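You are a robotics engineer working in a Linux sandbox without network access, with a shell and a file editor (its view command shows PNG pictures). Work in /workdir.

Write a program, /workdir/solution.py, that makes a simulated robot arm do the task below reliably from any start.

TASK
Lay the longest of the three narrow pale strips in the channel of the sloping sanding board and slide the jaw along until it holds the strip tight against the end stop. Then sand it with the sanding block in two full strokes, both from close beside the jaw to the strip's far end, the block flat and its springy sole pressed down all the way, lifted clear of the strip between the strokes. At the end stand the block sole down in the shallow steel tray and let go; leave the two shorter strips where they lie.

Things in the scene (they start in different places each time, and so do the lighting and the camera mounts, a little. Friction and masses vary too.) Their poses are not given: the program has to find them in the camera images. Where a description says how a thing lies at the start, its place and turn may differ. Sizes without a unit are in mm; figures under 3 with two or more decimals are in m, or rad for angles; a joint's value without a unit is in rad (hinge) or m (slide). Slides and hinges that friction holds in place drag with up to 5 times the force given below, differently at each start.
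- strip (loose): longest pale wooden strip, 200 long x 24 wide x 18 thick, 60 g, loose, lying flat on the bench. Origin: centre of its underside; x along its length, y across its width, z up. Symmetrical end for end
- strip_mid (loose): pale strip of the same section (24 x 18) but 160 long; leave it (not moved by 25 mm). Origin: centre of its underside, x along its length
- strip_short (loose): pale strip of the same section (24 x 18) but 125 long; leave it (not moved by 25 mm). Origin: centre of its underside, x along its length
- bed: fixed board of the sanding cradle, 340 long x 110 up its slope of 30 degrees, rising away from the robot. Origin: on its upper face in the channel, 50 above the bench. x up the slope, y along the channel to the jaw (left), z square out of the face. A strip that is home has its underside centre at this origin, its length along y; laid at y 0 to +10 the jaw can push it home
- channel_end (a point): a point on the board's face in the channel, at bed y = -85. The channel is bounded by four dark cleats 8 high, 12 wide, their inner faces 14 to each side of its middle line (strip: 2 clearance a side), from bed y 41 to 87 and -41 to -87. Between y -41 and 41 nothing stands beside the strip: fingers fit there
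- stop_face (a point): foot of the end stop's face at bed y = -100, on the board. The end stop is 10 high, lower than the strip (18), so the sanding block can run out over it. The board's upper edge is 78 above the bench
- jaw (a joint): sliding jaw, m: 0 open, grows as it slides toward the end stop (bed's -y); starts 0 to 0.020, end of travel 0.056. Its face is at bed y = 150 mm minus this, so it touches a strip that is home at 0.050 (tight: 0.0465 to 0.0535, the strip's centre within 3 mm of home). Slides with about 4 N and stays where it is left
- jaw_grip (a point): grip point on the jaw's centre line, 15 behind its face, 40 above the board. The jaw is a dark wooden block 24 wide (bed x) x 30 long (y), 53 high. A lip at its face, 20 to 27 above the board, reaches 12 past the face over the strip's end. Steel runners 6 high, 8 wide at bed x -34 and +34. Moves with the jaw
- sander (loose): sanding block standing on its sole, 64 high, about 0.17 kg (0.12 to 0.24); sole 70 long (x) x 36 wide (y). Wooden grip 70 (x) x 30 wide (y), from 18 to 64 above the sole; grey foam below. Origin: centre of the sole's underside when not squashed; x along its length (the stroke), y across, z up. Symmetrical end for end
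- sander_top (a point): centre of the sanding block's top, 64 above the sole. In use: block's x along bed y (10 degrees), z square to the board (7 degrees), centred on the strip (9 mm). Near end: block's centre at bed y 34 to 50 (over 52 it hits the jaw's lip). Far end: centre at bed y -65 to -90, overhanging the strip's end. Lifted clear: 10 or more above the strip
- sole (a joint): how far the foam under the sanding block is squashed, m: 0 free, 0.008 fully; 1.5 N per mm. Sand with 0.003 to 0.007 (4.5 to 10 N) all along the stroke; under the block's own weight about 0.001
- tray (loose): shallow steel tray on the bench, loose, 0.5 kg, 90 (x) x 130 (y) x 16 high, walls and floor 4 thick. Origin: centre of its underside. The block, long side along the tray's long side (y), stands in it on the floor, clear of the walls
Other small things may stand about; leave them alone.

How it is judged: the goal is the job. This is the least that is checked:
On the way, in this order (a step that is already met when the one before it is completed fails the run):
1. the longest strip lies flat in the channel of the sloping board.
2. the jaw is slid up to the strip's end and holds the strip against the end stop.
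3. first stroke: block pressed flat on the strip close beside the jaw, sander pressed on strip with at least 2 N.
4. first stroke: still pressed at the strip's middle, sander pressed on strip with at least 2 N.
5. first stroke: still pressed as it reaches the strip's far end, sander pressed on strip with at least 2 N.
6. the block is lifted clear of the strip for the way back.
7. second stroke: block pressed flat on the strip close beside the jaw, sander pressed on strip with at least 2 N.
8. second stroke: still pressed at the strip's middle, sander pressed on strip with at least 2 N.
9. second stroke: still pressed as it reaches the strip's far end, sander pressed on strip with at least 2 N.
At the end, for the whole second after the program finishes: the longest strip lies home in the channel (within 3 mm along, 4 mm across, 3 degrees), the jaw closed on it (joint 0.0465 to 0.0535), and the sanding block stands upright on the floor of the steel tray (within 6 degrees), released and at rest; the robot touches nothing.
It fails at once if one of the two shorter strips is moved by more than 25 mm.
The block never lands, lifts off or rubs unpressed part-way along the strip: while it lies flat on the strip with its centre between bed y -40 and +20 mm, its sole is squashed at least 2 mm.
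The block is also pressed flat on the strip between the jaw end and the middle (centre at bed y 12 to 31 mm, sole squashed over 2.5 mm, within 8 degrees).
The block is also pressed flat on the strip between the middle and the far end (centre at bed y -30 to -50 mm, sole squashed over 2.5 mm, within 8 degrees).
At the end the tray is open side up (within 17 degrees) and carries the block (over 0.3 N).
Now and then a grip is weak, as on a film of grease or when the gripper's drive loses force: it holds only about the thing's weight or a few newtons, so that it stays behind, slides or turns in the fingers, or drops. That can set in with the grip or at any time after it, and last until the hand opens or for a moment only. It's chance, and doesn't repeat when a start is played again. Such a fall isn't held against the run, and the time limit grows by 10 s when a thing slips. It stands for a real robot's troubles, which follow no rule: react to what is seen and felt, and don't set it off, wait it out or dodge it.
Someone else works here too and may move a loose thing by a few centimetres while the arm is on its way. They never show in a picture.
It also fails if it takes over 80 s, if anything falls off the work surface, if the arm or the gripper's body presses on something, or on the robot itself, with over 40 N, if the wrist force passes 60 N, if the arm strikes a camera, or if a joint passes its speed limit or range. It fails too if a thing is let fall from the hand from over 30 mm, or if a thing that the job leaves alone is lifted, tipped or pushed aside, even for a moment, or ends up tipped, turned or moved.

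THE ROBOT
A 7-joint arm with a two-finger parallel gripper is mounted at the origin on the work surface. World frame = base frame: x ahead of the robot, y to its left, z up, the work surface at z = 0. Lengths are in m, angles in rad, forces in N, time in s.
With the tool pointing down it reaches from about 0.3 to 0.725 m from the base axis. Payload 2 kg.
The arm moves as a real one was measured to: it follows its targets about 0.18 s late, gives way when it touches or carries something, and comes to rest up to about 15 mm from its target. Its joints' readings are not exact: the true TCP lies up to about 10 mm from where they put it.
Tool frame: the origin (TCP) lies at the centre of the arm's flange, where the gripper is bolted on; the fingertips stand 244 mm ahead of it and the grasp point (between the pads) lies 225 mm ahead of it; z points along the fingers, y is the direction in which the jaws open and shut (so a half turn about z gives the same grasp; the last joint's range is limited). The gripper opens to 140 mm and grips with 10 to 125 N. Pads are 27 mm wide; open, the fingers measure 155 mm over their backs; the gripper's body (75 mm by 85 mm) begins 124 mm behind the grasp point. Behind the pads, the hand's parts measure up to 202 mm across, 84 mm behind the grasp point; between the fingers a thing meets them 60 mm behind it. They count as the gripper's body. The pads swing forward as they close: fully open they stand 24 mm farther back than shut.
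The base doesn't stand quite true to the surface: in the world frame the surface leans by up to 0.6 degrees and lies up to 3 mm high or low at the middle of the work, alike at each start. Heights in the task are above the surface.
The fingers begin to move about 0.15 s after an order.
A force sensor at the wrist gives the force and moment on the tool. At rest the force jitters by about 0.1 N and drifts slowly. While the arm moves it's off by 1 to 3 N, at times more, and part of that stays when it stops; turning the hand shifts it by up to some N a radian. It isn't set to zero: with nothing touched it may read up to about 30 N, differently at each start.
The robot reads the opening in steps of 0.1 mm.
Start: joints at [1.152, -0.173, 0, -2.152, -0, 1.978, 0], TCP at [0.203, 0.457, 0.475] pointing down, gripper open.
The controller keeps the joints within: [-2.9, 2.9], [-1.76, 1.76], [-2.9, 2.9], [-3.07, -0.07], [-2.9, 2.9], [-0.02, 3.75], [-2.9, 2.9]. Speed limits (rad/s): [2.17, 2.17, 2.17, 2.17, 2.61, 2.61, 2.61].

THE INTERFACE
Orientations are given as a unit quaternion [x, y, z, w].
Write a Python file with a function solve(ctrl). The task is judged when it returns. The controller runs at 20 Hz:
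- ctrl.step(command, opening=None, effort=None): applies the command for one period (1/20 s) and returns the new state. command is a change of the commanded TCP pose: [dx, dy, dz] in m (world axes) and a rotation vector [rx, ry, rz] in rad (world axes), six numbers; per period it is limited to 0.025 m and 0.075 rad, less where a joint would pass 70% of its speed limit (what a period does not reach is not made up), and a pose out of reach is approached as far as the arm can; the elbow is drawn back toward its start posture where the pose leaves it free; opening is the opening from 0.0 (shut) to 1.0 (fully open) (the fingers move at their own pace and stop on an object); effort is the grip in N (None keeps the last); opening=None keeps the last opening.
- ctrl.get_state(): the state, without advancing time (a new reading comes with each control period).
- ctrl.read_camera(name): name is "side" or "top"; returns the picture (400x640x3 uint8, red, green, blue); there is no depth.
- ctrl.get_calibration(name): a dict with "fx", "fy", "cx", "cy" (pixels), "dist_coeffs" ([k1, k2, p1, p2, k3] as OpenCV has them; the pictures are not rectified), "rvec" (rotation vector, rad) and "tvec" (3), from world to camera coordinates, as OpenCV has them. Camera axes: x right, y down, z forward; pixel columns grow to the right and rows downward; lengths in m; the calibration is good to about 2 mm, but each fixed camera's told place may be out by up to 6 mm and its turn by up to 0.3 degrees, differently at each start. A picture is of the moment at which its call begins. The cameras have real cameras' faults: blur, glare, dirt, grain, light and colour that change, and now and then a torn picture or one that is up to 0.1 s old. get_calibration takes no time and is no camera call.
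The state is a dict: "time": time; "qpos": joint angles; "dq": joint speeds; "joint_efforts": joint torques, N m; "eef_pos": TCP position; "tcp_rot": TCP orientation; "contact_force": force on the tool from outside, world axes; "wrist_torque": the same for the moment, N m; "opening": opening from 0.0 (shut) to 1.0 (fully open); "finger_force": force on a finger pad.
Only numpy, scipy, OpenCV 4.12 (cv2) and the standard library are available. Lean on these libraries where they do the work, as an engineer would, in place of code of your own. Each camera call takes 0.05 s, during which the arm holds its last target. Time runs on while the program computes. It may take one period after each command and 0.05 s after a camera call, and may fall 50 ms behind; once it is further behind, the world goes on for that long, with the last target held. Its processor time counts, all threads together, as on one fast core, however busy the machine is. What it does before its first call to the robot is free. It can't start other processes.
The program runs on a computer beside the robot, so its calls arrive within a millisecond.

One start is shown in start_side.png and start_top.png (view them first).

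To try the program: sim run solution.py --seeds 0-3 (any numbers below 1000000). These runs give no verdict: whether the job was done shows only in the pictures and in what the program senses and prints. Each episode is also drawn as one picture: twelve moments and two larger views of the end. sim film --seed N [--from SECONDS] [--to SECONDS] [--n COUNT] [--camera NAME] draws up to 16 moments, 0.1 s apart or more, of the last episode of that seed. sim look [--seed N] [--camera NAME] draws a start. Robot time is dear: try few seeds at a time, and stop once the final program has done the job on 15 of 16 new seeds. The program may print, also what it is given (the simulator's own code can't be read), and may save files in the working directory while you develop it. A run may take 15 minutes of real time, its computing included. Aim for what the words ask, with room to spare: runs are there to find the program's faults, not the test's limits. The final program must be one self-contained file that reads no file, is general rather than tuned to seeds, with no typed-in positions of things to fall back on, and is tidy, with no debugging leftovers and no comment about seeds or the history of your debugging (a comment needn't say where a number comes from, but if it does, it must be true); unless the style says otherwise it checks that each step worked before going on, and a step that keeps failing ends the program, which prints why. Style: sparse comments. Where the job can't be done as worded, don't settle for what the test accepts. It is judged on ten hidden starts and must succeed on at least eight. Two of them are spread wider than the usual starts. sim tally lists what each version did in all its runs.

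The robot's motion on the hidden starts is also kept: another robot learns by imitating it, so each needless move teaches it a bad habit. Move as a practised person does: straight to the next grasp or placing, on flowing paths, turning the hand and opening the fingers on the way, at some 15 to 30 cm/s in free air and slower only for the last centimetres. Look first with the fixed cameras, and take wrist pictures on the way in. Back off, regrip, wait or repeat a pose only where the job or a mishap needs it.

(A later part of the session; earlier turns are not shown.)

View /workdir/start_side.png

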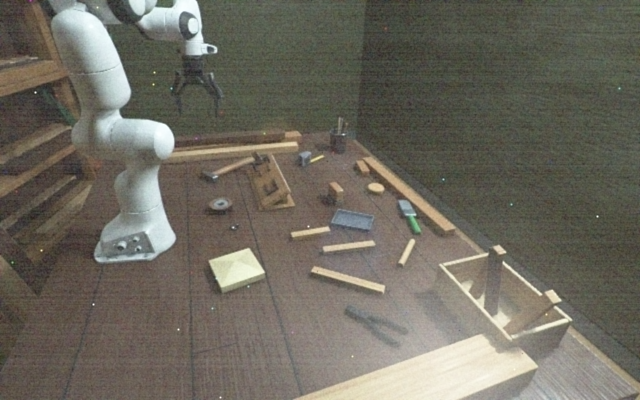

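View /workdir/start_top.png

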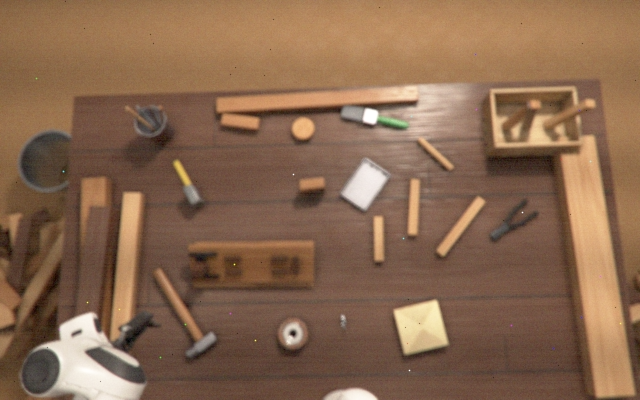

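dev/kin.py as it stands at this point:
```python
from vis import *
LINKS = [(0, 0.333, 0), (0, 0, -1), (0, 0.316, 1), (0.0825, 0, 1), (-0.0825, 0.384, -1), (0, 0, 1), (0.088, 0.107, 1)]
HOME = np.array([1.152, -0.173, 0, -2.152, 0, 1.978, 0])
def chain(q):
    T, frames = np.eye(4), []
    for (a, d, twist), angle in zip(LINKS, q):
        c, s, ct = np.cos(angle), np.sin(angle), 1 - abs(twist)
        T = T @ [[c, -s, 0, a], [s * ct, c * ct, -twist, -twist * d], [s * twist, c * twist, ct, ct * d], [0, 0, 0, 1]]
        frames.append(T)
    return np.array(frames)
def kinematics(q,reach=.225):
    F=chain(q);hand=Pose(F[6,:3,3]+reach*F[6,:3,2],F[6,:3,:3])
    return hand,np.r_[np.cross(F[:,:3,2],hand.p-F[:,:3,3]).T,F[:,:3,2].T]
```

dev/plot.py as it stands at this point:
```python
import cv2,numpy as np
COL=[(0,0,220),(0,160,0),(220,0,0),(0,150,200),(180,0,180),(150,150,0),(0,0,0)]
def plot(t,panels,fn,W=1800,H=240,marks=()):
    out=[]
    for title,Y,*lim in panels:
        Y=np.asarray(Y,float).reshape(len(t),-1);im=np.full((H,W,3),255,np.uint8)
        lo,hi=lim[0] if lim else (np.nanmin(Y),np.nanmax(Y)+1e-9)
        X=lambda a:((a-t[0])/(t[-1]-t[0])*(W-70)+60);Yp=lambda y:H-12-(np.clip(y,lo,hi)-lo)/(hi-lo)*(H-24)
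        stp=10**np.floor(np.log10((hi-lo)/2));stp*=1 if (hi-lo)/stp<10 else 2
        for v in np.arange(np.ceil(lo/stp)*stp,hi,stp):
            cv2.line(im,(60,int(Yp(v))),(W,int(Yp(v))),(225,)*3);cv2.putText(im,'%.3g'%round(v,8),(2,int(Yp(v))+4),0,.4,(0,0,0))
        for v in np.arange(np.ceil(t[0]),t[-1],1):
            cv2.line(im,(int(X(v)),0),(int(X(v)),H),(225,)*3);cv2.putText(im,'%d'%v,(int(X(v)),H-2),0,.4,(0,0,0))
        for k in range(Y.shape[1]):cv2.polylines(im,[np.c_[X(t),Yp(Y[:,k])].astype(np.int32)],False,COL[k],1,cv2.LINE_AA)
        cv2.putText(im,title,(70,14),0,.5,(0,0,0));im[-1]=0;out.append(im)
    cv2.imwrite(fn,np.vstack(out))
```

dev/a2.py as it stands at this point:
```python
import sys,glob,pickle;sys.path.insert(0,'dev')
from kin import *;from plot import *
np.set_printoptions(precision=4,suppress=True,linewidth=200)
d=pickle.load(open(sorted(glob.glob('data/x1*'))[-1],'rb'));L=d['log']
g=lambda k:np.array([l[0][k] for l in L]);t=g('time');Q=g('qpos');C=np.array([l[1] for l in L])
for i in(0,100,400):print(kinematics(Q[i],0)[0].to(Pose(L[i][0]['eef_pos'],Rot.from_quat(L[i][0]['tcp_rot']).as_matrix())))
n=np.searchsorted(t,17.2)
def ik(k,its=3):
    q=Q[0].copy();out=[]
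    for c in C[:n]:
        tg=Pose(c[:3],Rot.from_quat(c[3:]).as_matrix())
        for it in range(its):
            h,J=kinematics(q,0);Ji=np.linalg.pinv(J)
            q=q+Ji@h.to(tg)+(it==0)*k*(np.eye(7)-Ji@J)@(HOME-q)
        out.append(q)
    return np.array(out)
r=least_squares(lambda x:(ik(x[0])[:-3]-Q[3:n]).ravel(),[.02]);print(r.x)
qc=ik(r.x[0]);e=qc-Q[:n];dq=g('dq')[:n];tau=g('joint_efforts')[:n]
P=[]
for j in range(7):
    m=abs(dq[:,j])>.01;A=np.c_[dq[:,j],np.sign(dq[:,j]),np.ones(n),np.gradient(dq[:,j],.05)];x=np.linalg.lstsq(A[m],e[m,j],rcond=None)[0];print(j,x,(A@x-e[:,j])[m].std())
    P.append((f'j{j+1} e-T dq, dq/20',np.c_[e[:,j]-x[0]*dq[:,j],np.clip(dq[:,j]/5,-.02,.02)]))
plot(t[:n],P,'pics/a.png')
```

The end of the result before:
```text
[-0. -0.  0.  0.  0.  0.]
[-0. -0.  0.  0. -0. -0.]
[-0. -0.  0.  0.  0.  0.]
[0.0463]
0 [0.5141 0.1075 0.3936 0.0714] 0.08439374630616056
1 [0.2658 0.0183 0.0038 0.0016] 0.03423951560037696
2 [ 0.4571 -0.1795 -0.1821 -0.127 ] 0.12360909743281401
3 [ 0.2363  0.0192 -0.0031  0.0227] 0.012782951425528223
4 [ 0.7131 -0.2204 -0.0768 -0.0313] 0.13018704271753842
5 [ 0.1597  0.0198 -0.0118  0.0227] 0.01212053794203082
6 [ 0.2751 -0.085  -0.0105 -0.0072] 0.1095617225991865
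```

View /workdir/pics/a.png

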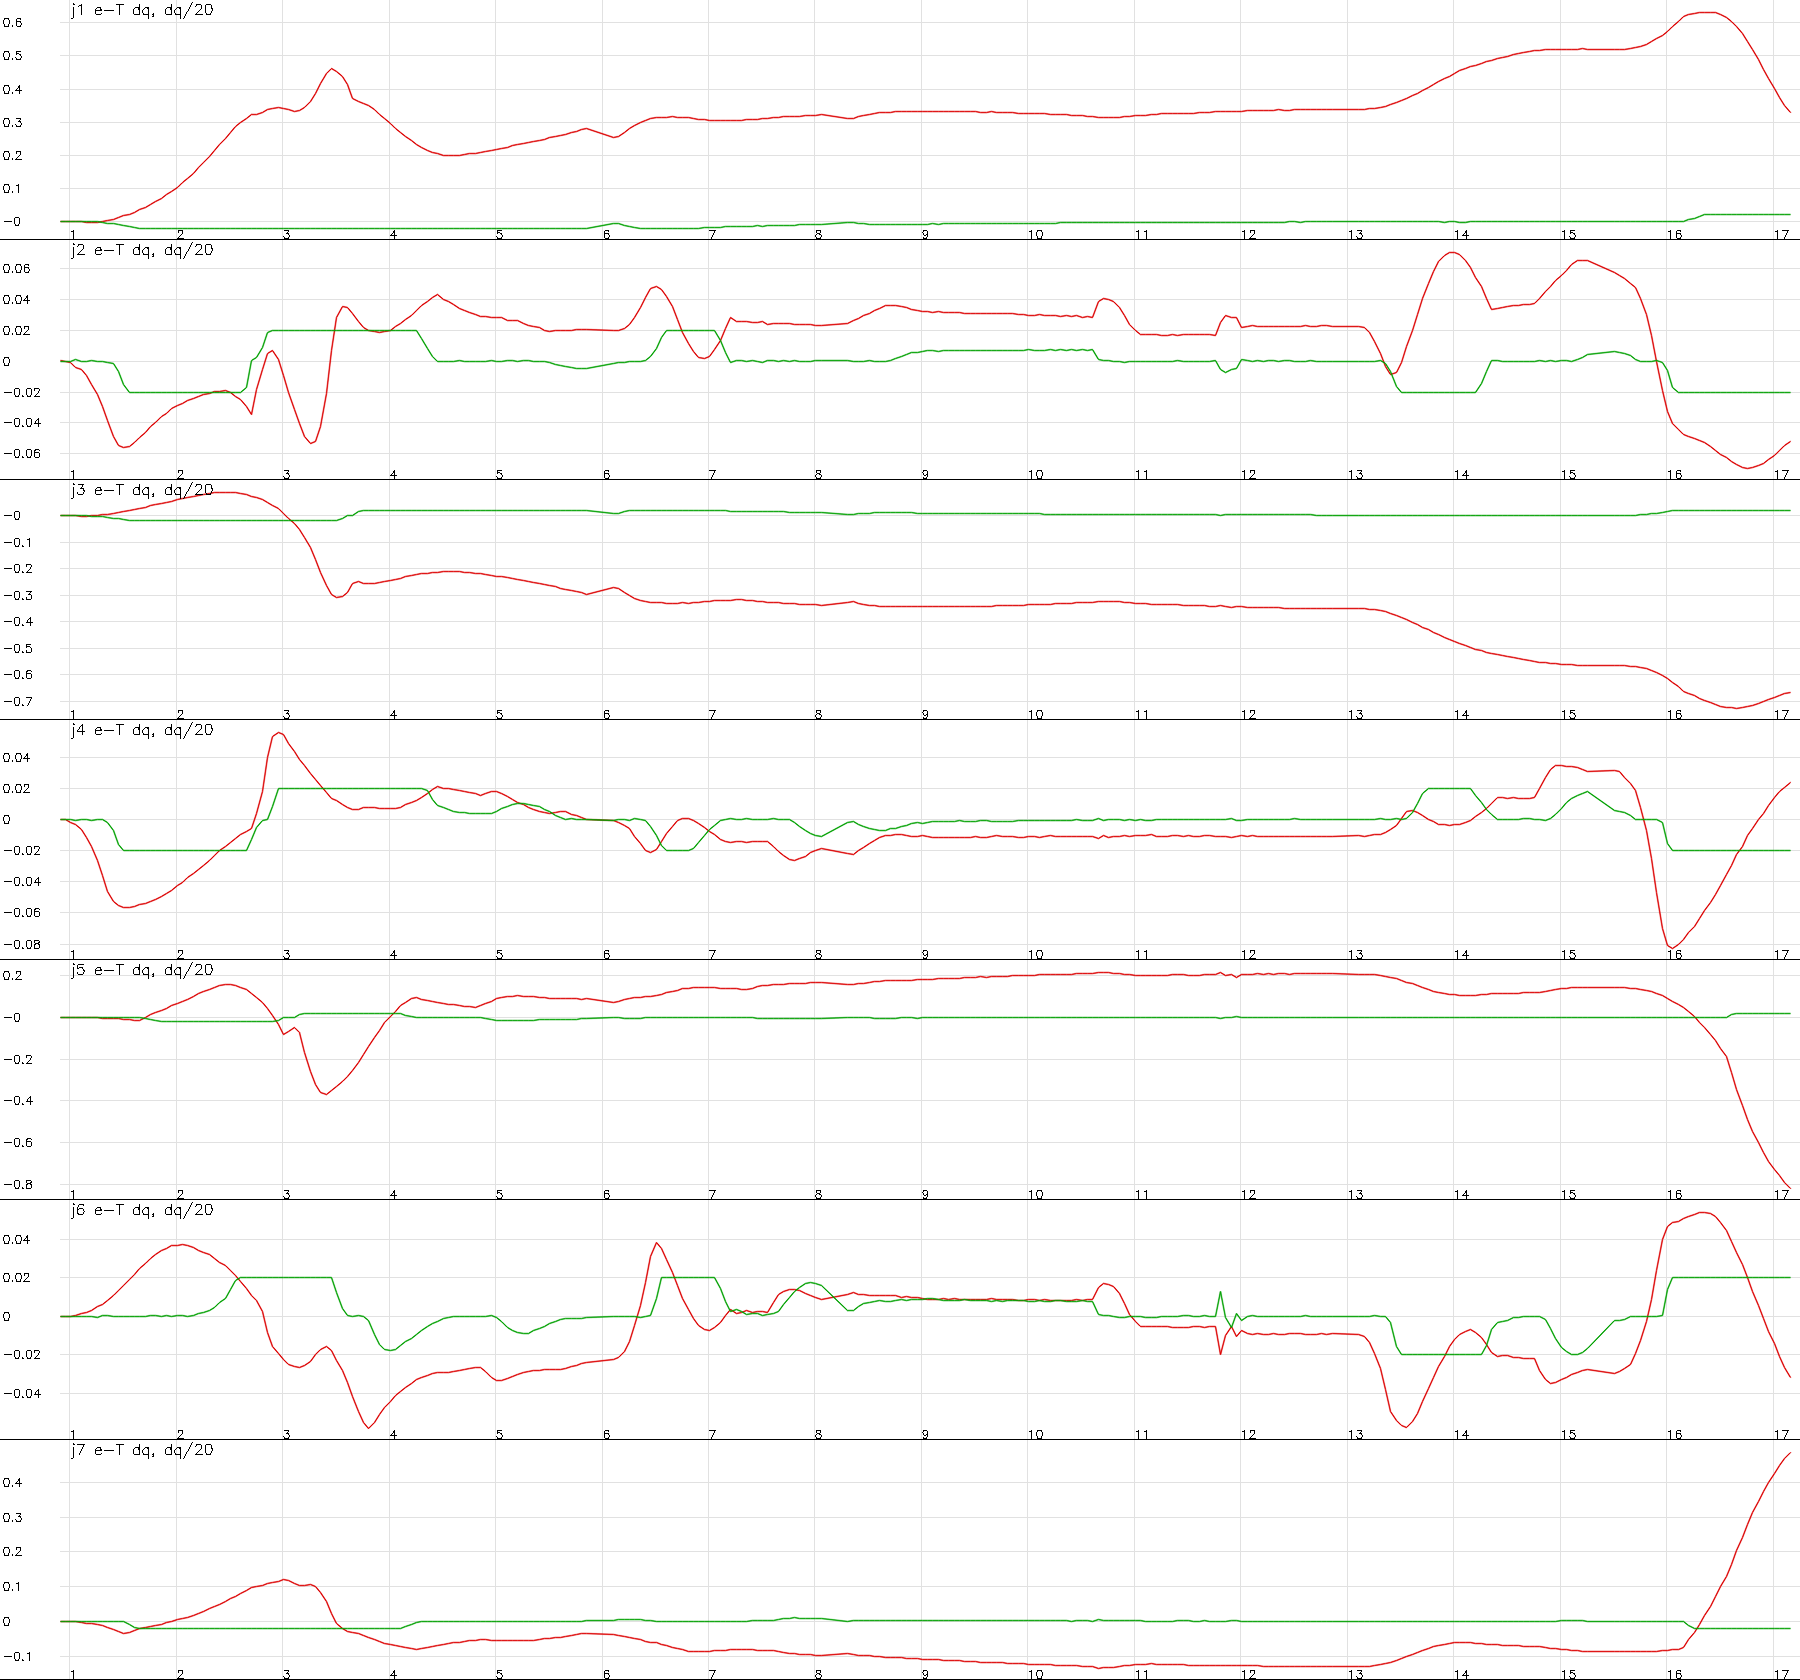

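```bash
cd /workdir; sed -i 's/(it==0)\*k\*(np.eye(7)-Ji@J)@(HOME-q)/(it==0)*(np.eye(7)-Ji@J)@(k*(HOME-q))/; s/^r=least.*/r=least_squares(lambda x:(ik(x)[:-4]-Q[4:n]).ravel(),[0,0,.05,0,0,0,0]);print(r.x,r.fun.std())/; s/qc=ik(r.x\[0\])/qc=ik(r.x)/' dev/a2.py; OPENBLAS_NUM_THREADS=1 python3 dev/a2.py
```

View /workdir/pics/a.png

```text
[-0. -0.  0.  0.  0.  0.]
[-0. -0.  0.  0. -0. -0.]
[-0. -0.  0.  0.  0.  0.]
[-0.0002 -0.0597  0.0388 -0.1216  0.0548 -0.0385 -0.002 ] 0.018860426722285276
0 [0.1971 0.002  0.0048 0.0131] 0.007949478181837116
1 [ 0.2549  0.0075 -0.0088  0.0235] 0.015188464145993957
2 [ 0.2013 -0.0074  0.0012  0.0142] 0.007363410500822417
3 [ 0.2397  0.0192 -0.0064  0.0203] 0.01108515201656914
4 [0.1772 0.0191 0.0066 0.0125] 0.005000518290204676
5 [0.1774 0.0208 0.0006 0.0181] 0.009600072150563011
6 [ 0.1823  0.0258 -0.0095  0.0041] 0.006987588347606085
```

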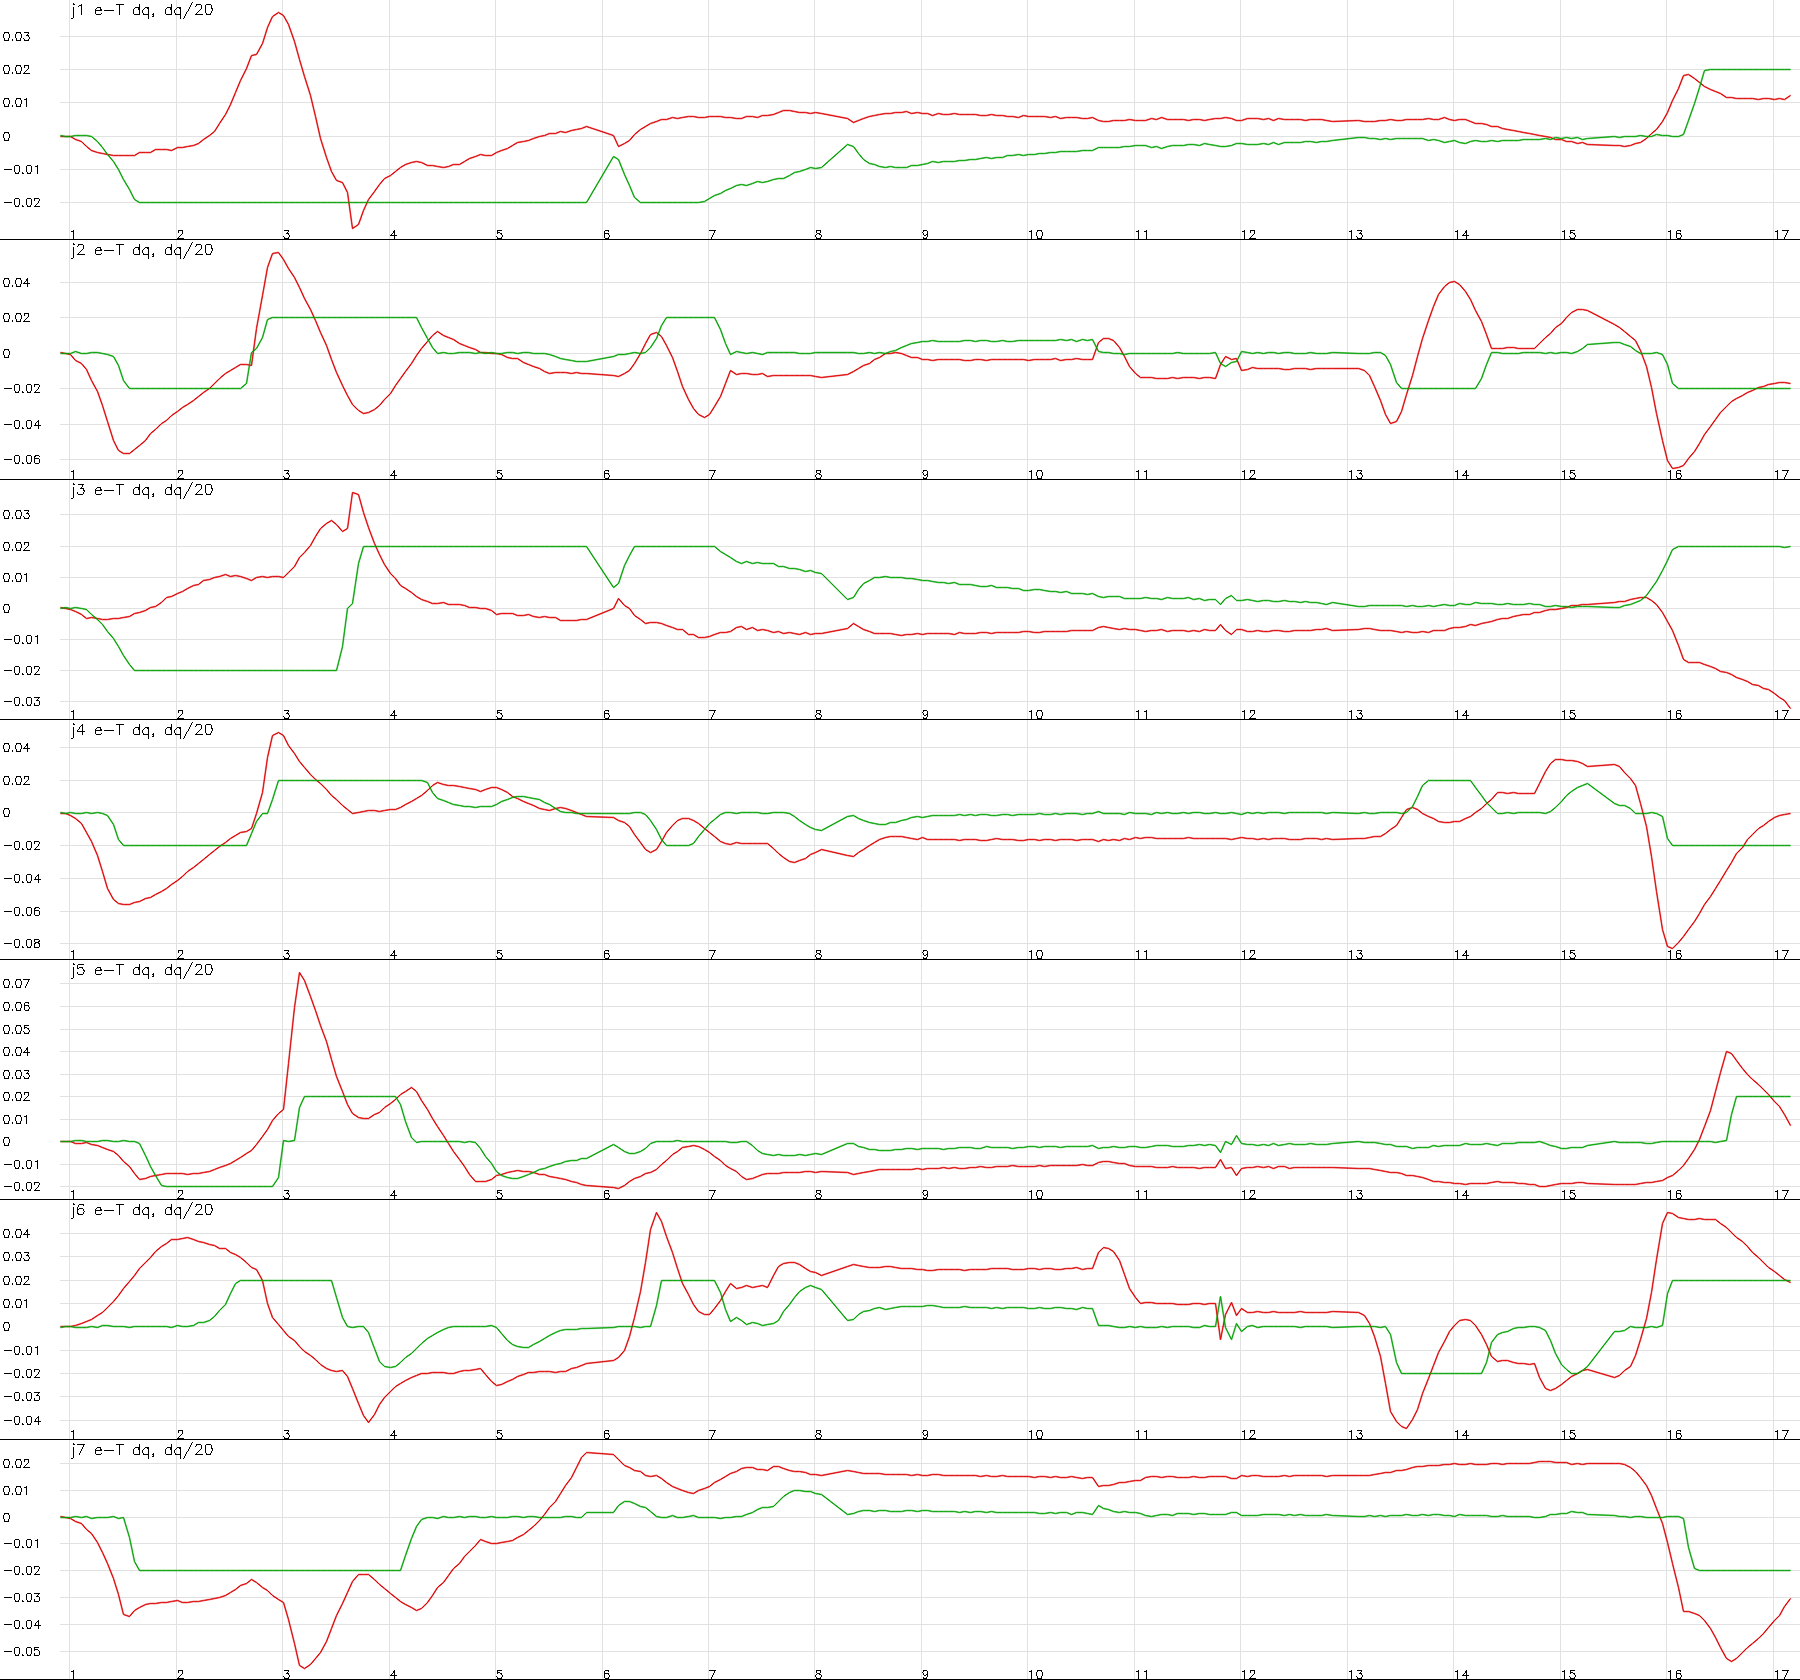

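```bash
cd /workdir; cat > dev/a3.py <<'E'
import sys,glob,pickle;sys.path.insert(0,'dev')
from kin import *;from plot import *
from functools import lru_cache
np.set_printoptions(precision=4,suppress=True,linewidth=200)
d=pickle.load(open(sorted(glob.glob('data/x1*'))[-1],'rb'));L=d['log']
g=lambda k:np.array([l[0][k] for l in L]);t=g('time');Q=g('qpos');C=np.array([l[1] for l in L])
n=np.searchsorted(t,17.2);ok=~((t[:n]>10.4)&(t[:n]<13.6))
@lru_cache(50)
def ik(k3,k5):
    q=Q[0].copy();out=[];k=np.array([0,0,k3,0,k5,0,0])
    for c in C[:n]:
        tg=Pose(c[:3],Rot.from_quat(c[3:]).as_matrix())
        for it in range(3):
            h,J=kinematics(q,0);Ji=np.linalg.pinv(J)
            q=q+Ji@h.to(tg)+(it==0)*(np.eye(7)-Ji@J)@(k*(HOME-q))
        out.append(q)
    return np.array(out)
dt=.01;ts=np.arange(t[0]-.05,t[n-1]+.02,dt)
kt=np.c_[t[:n]-.05+1e-6,t[:n]].ravel()
def sim(x):
    qc=ik(x[0],x[1]);T,M,b,o=x[3:].reshape(4,7)
    U=np.stack([np.interp(ts-x[2],kt,np.c_[np.r_[qc[:1,j],qc[:-1,j]],qc[:,j]].ravel()) for j in range(7)],1)
    q=Q[0].copy();v=np.zeros(7);out=[]
    for u in U:
        f=M*v/dt+u-q+o;v=np.sign(f)*np.maximum(abs(f)-b,0)/(M/dt+T);q=q+v*dt;out.append(q)
    out=np.array(out);return np.stack([np.interp(t[:n],ts,out[:,j]) for j in range(7)],1)
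Js=np.array([kinematics(q)[1] for q in Q[:n]])
def res(x):
    e=sim(x)-Q[:n];p=np.einsum('nij,nj->ni',Js,e)*[1,1,1,.3,.3,.3]
    return np.r_[p[ok].ravel(),.05*e[ok].ravel()]*1e3
x0=np.r_[.04,.05,.03,[.15]*7,[.005]*7,[.004,.005,.004,.015,.015,.02,.02],[0]*7]
r=least_squares(res,x0,bounds=(np.r_[[0]*3,[.01]*7,[1e-5]*14,[-.02]*7],1),x_scale=abs(x0)+.003,loss='soft_l1',max_nfev=30)
print(r.x[:3]);print(r.x[3:].reshape(4,7));np.save('data/arm.npy',r.x)
e=sim(r.x)-Q[:n];p=np.einsum('nij,nj->ni',Js,e)
plot(t[:n],[('pos',p[:,:3]*1e3),('rot',p[:,3:]*57),('q',e)],'pics/a.png')
E
OPENBLAS_NUM_THREADS=1 python3 dev/a3.py
```

View /workdir/pics/a.png

```text
[0.0292 0.0738 0.0377]
[[ 0.1445  0.221   0.1333  0.2068  0.1196  0.1922  0.1404]
 [ 0.0045  0.0109  0.0071  0.007   0.0033  0.0073  0.    ]
 [ 0.0018  0.001   0.0021  0.0046  0.0238  0.0108  0.0281]
 [-0.0029  0.0075  0.0042  0.0091 -0.0076 -0.0035  0.01  ]]
```

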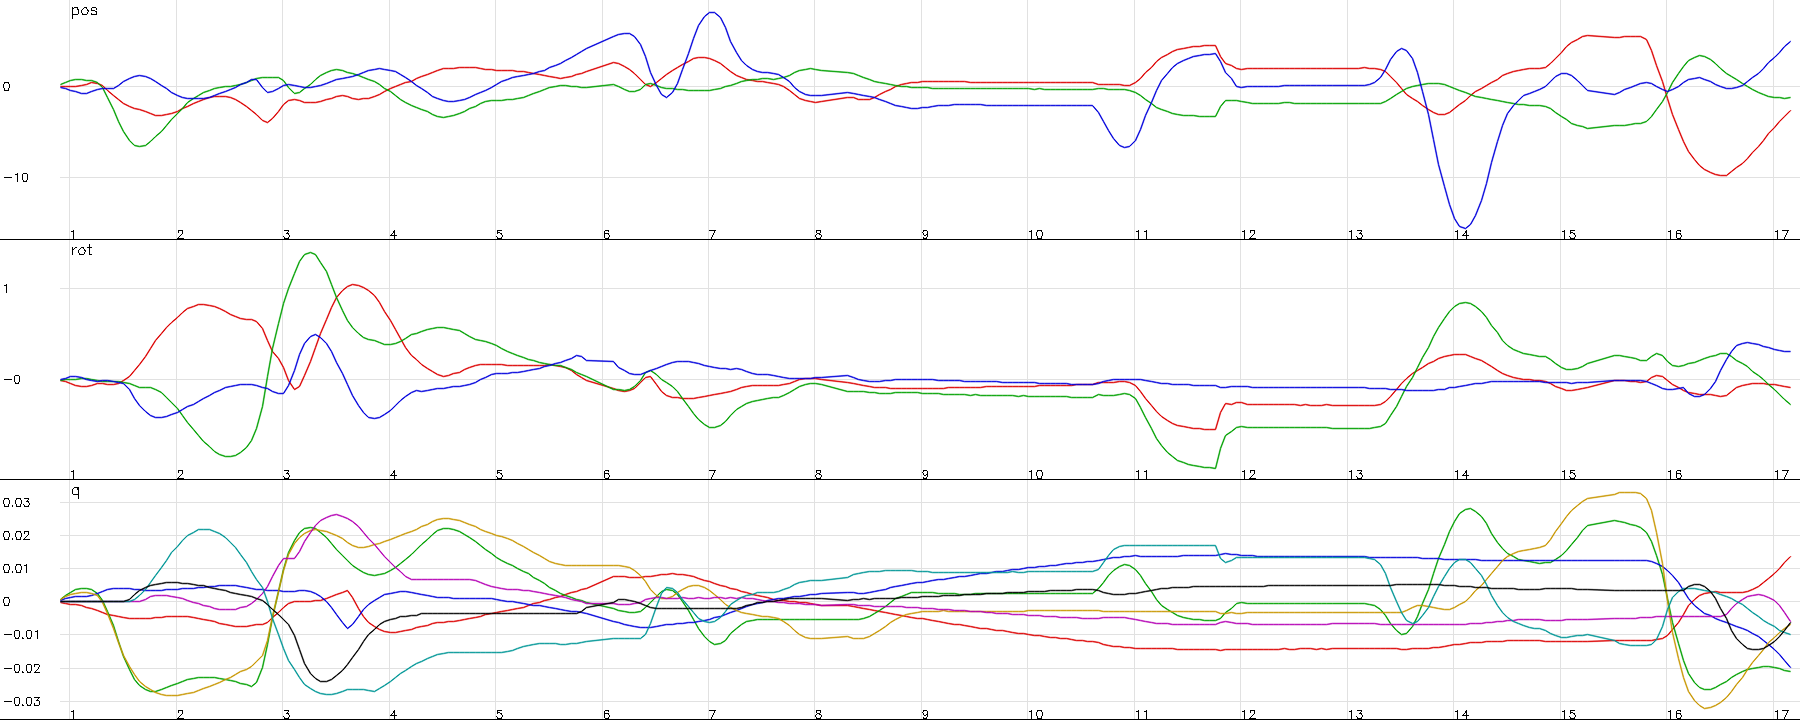

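```bash
cd /workdir; cat dev/vis.py - > dev/x2.py <<'E'
import pickle,time
def solve(ctrl):
    st=ctrl.get_state();GR=Pose([0,0,.225],np.eye(3))
    cmd=Pose(st['eef_pos'],Rot.from_quat(st['tcp_rot']).as_matrix());cur=cmd@GR;log=[]
    def tick(g):
        nonlocal cmd,st
        tgt=g@GR.inv();d=cmd.to(tgt);cmd=tgt;st=ctrl.step(d,.3)
        log.append((st,np.r_[cmd.p,Rot.from_matrix(cmd.R).as_quat()],np.r_[g.p,Rot.from_matrix(g.R).as_quat()]))
    def go(g,T,hold=0):
        nonlocal cur
        d=cur.to(g);n=int(T*20)
        for i in range(1,n+1):
            s=i/n;tick(cur.moved(d*(3*s**2-2*s**3)))
        cur=g
        for i in range(hold):tick(g)
    D=np.diag([1.,-1,-1])
    A=Pose([.47,.12,.19],SLOPE@turn(-.45*EX)@turn(np.pi/2*EZ)@D)
    go(A,2.5,10)
    for k in range(6):
        a=np.eye(6)[k]*(.04 if k<3 else .15)
        go(A.moved(a),1.2,6);go(A,.5,8)
    A=Pose([.62,.05,.17],turn(np.pi/2*EZ)@D);go(A,1.8,8)
    for k in (0,2,1):
        a=np.eye(6)[k]*.04
        go(A.moved(a),1.2,4);go(A,.5,6);go(A.moved(a/2),.05,10);go(A,.05,10)
    pickle.dump(dict(log=log),open('data/x2.pkl','wb'))
E
sim run dev/x2.py --seeds 1 | head -3
sed -i "s#data/x1\*#data/x2*#; s/^n=np.searchsorted.*/n=len(t);ok=t>0/; s/.05\*e\[ok\]/(e*[.1,.5,.1,.5,.2,.5,.2])[ok]/; s/\[.004,.005,.004,.015/[.004,.015,.004,.015/" dev/a3.py
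cat >> dev/a3.py <<'E'
qc=ik(*r.x[:2]);dq=g('dq');tau=g('joint_efforts')
plot(t,[('pos',p[:,:3]*1e3),('F',g('contact_force')-g('contact_force')[0])]+[(f'j{j+1} cmd-q-T dq | dq | model err',np.c_[(qc-Q)[:,j]-.18*dq[:,j],np.clip(dq[:,j]/5,-.02,.02),e[:,j]]) for j in range(7)],'pics/a.png',H=210)
E
OPENBLAS_NUM_THREADS=1 python3 dev/a3.py
```

View /workdir/pics/a.png

```text
seed 1: ran (30.8 s)
  peaks (forces smoothed over 0.04 s; joint_speed as a share of its limit): {'wrist_N': 1.57, 'joint_speed': 0.43}
seed 1 drawn, picture: /workdir/pics/film_27_1.png
[0.0406 0.0269 0.0347]
[[ 0.1319  0.2602  0.1683  0.2377  0.1521  0.167   0.1741]
 [ 0.0035  0.0052  0.0078  0.0004  0.0017  0.0053  0.0065]
 [ 0.0051  0.0168  0.003   0.0157  0.0187  0.0179  0.0229]
 [ 0.0108  0.0123 -0.0107  0.0063 -0.0017 -0.0013  0.0093]]
```

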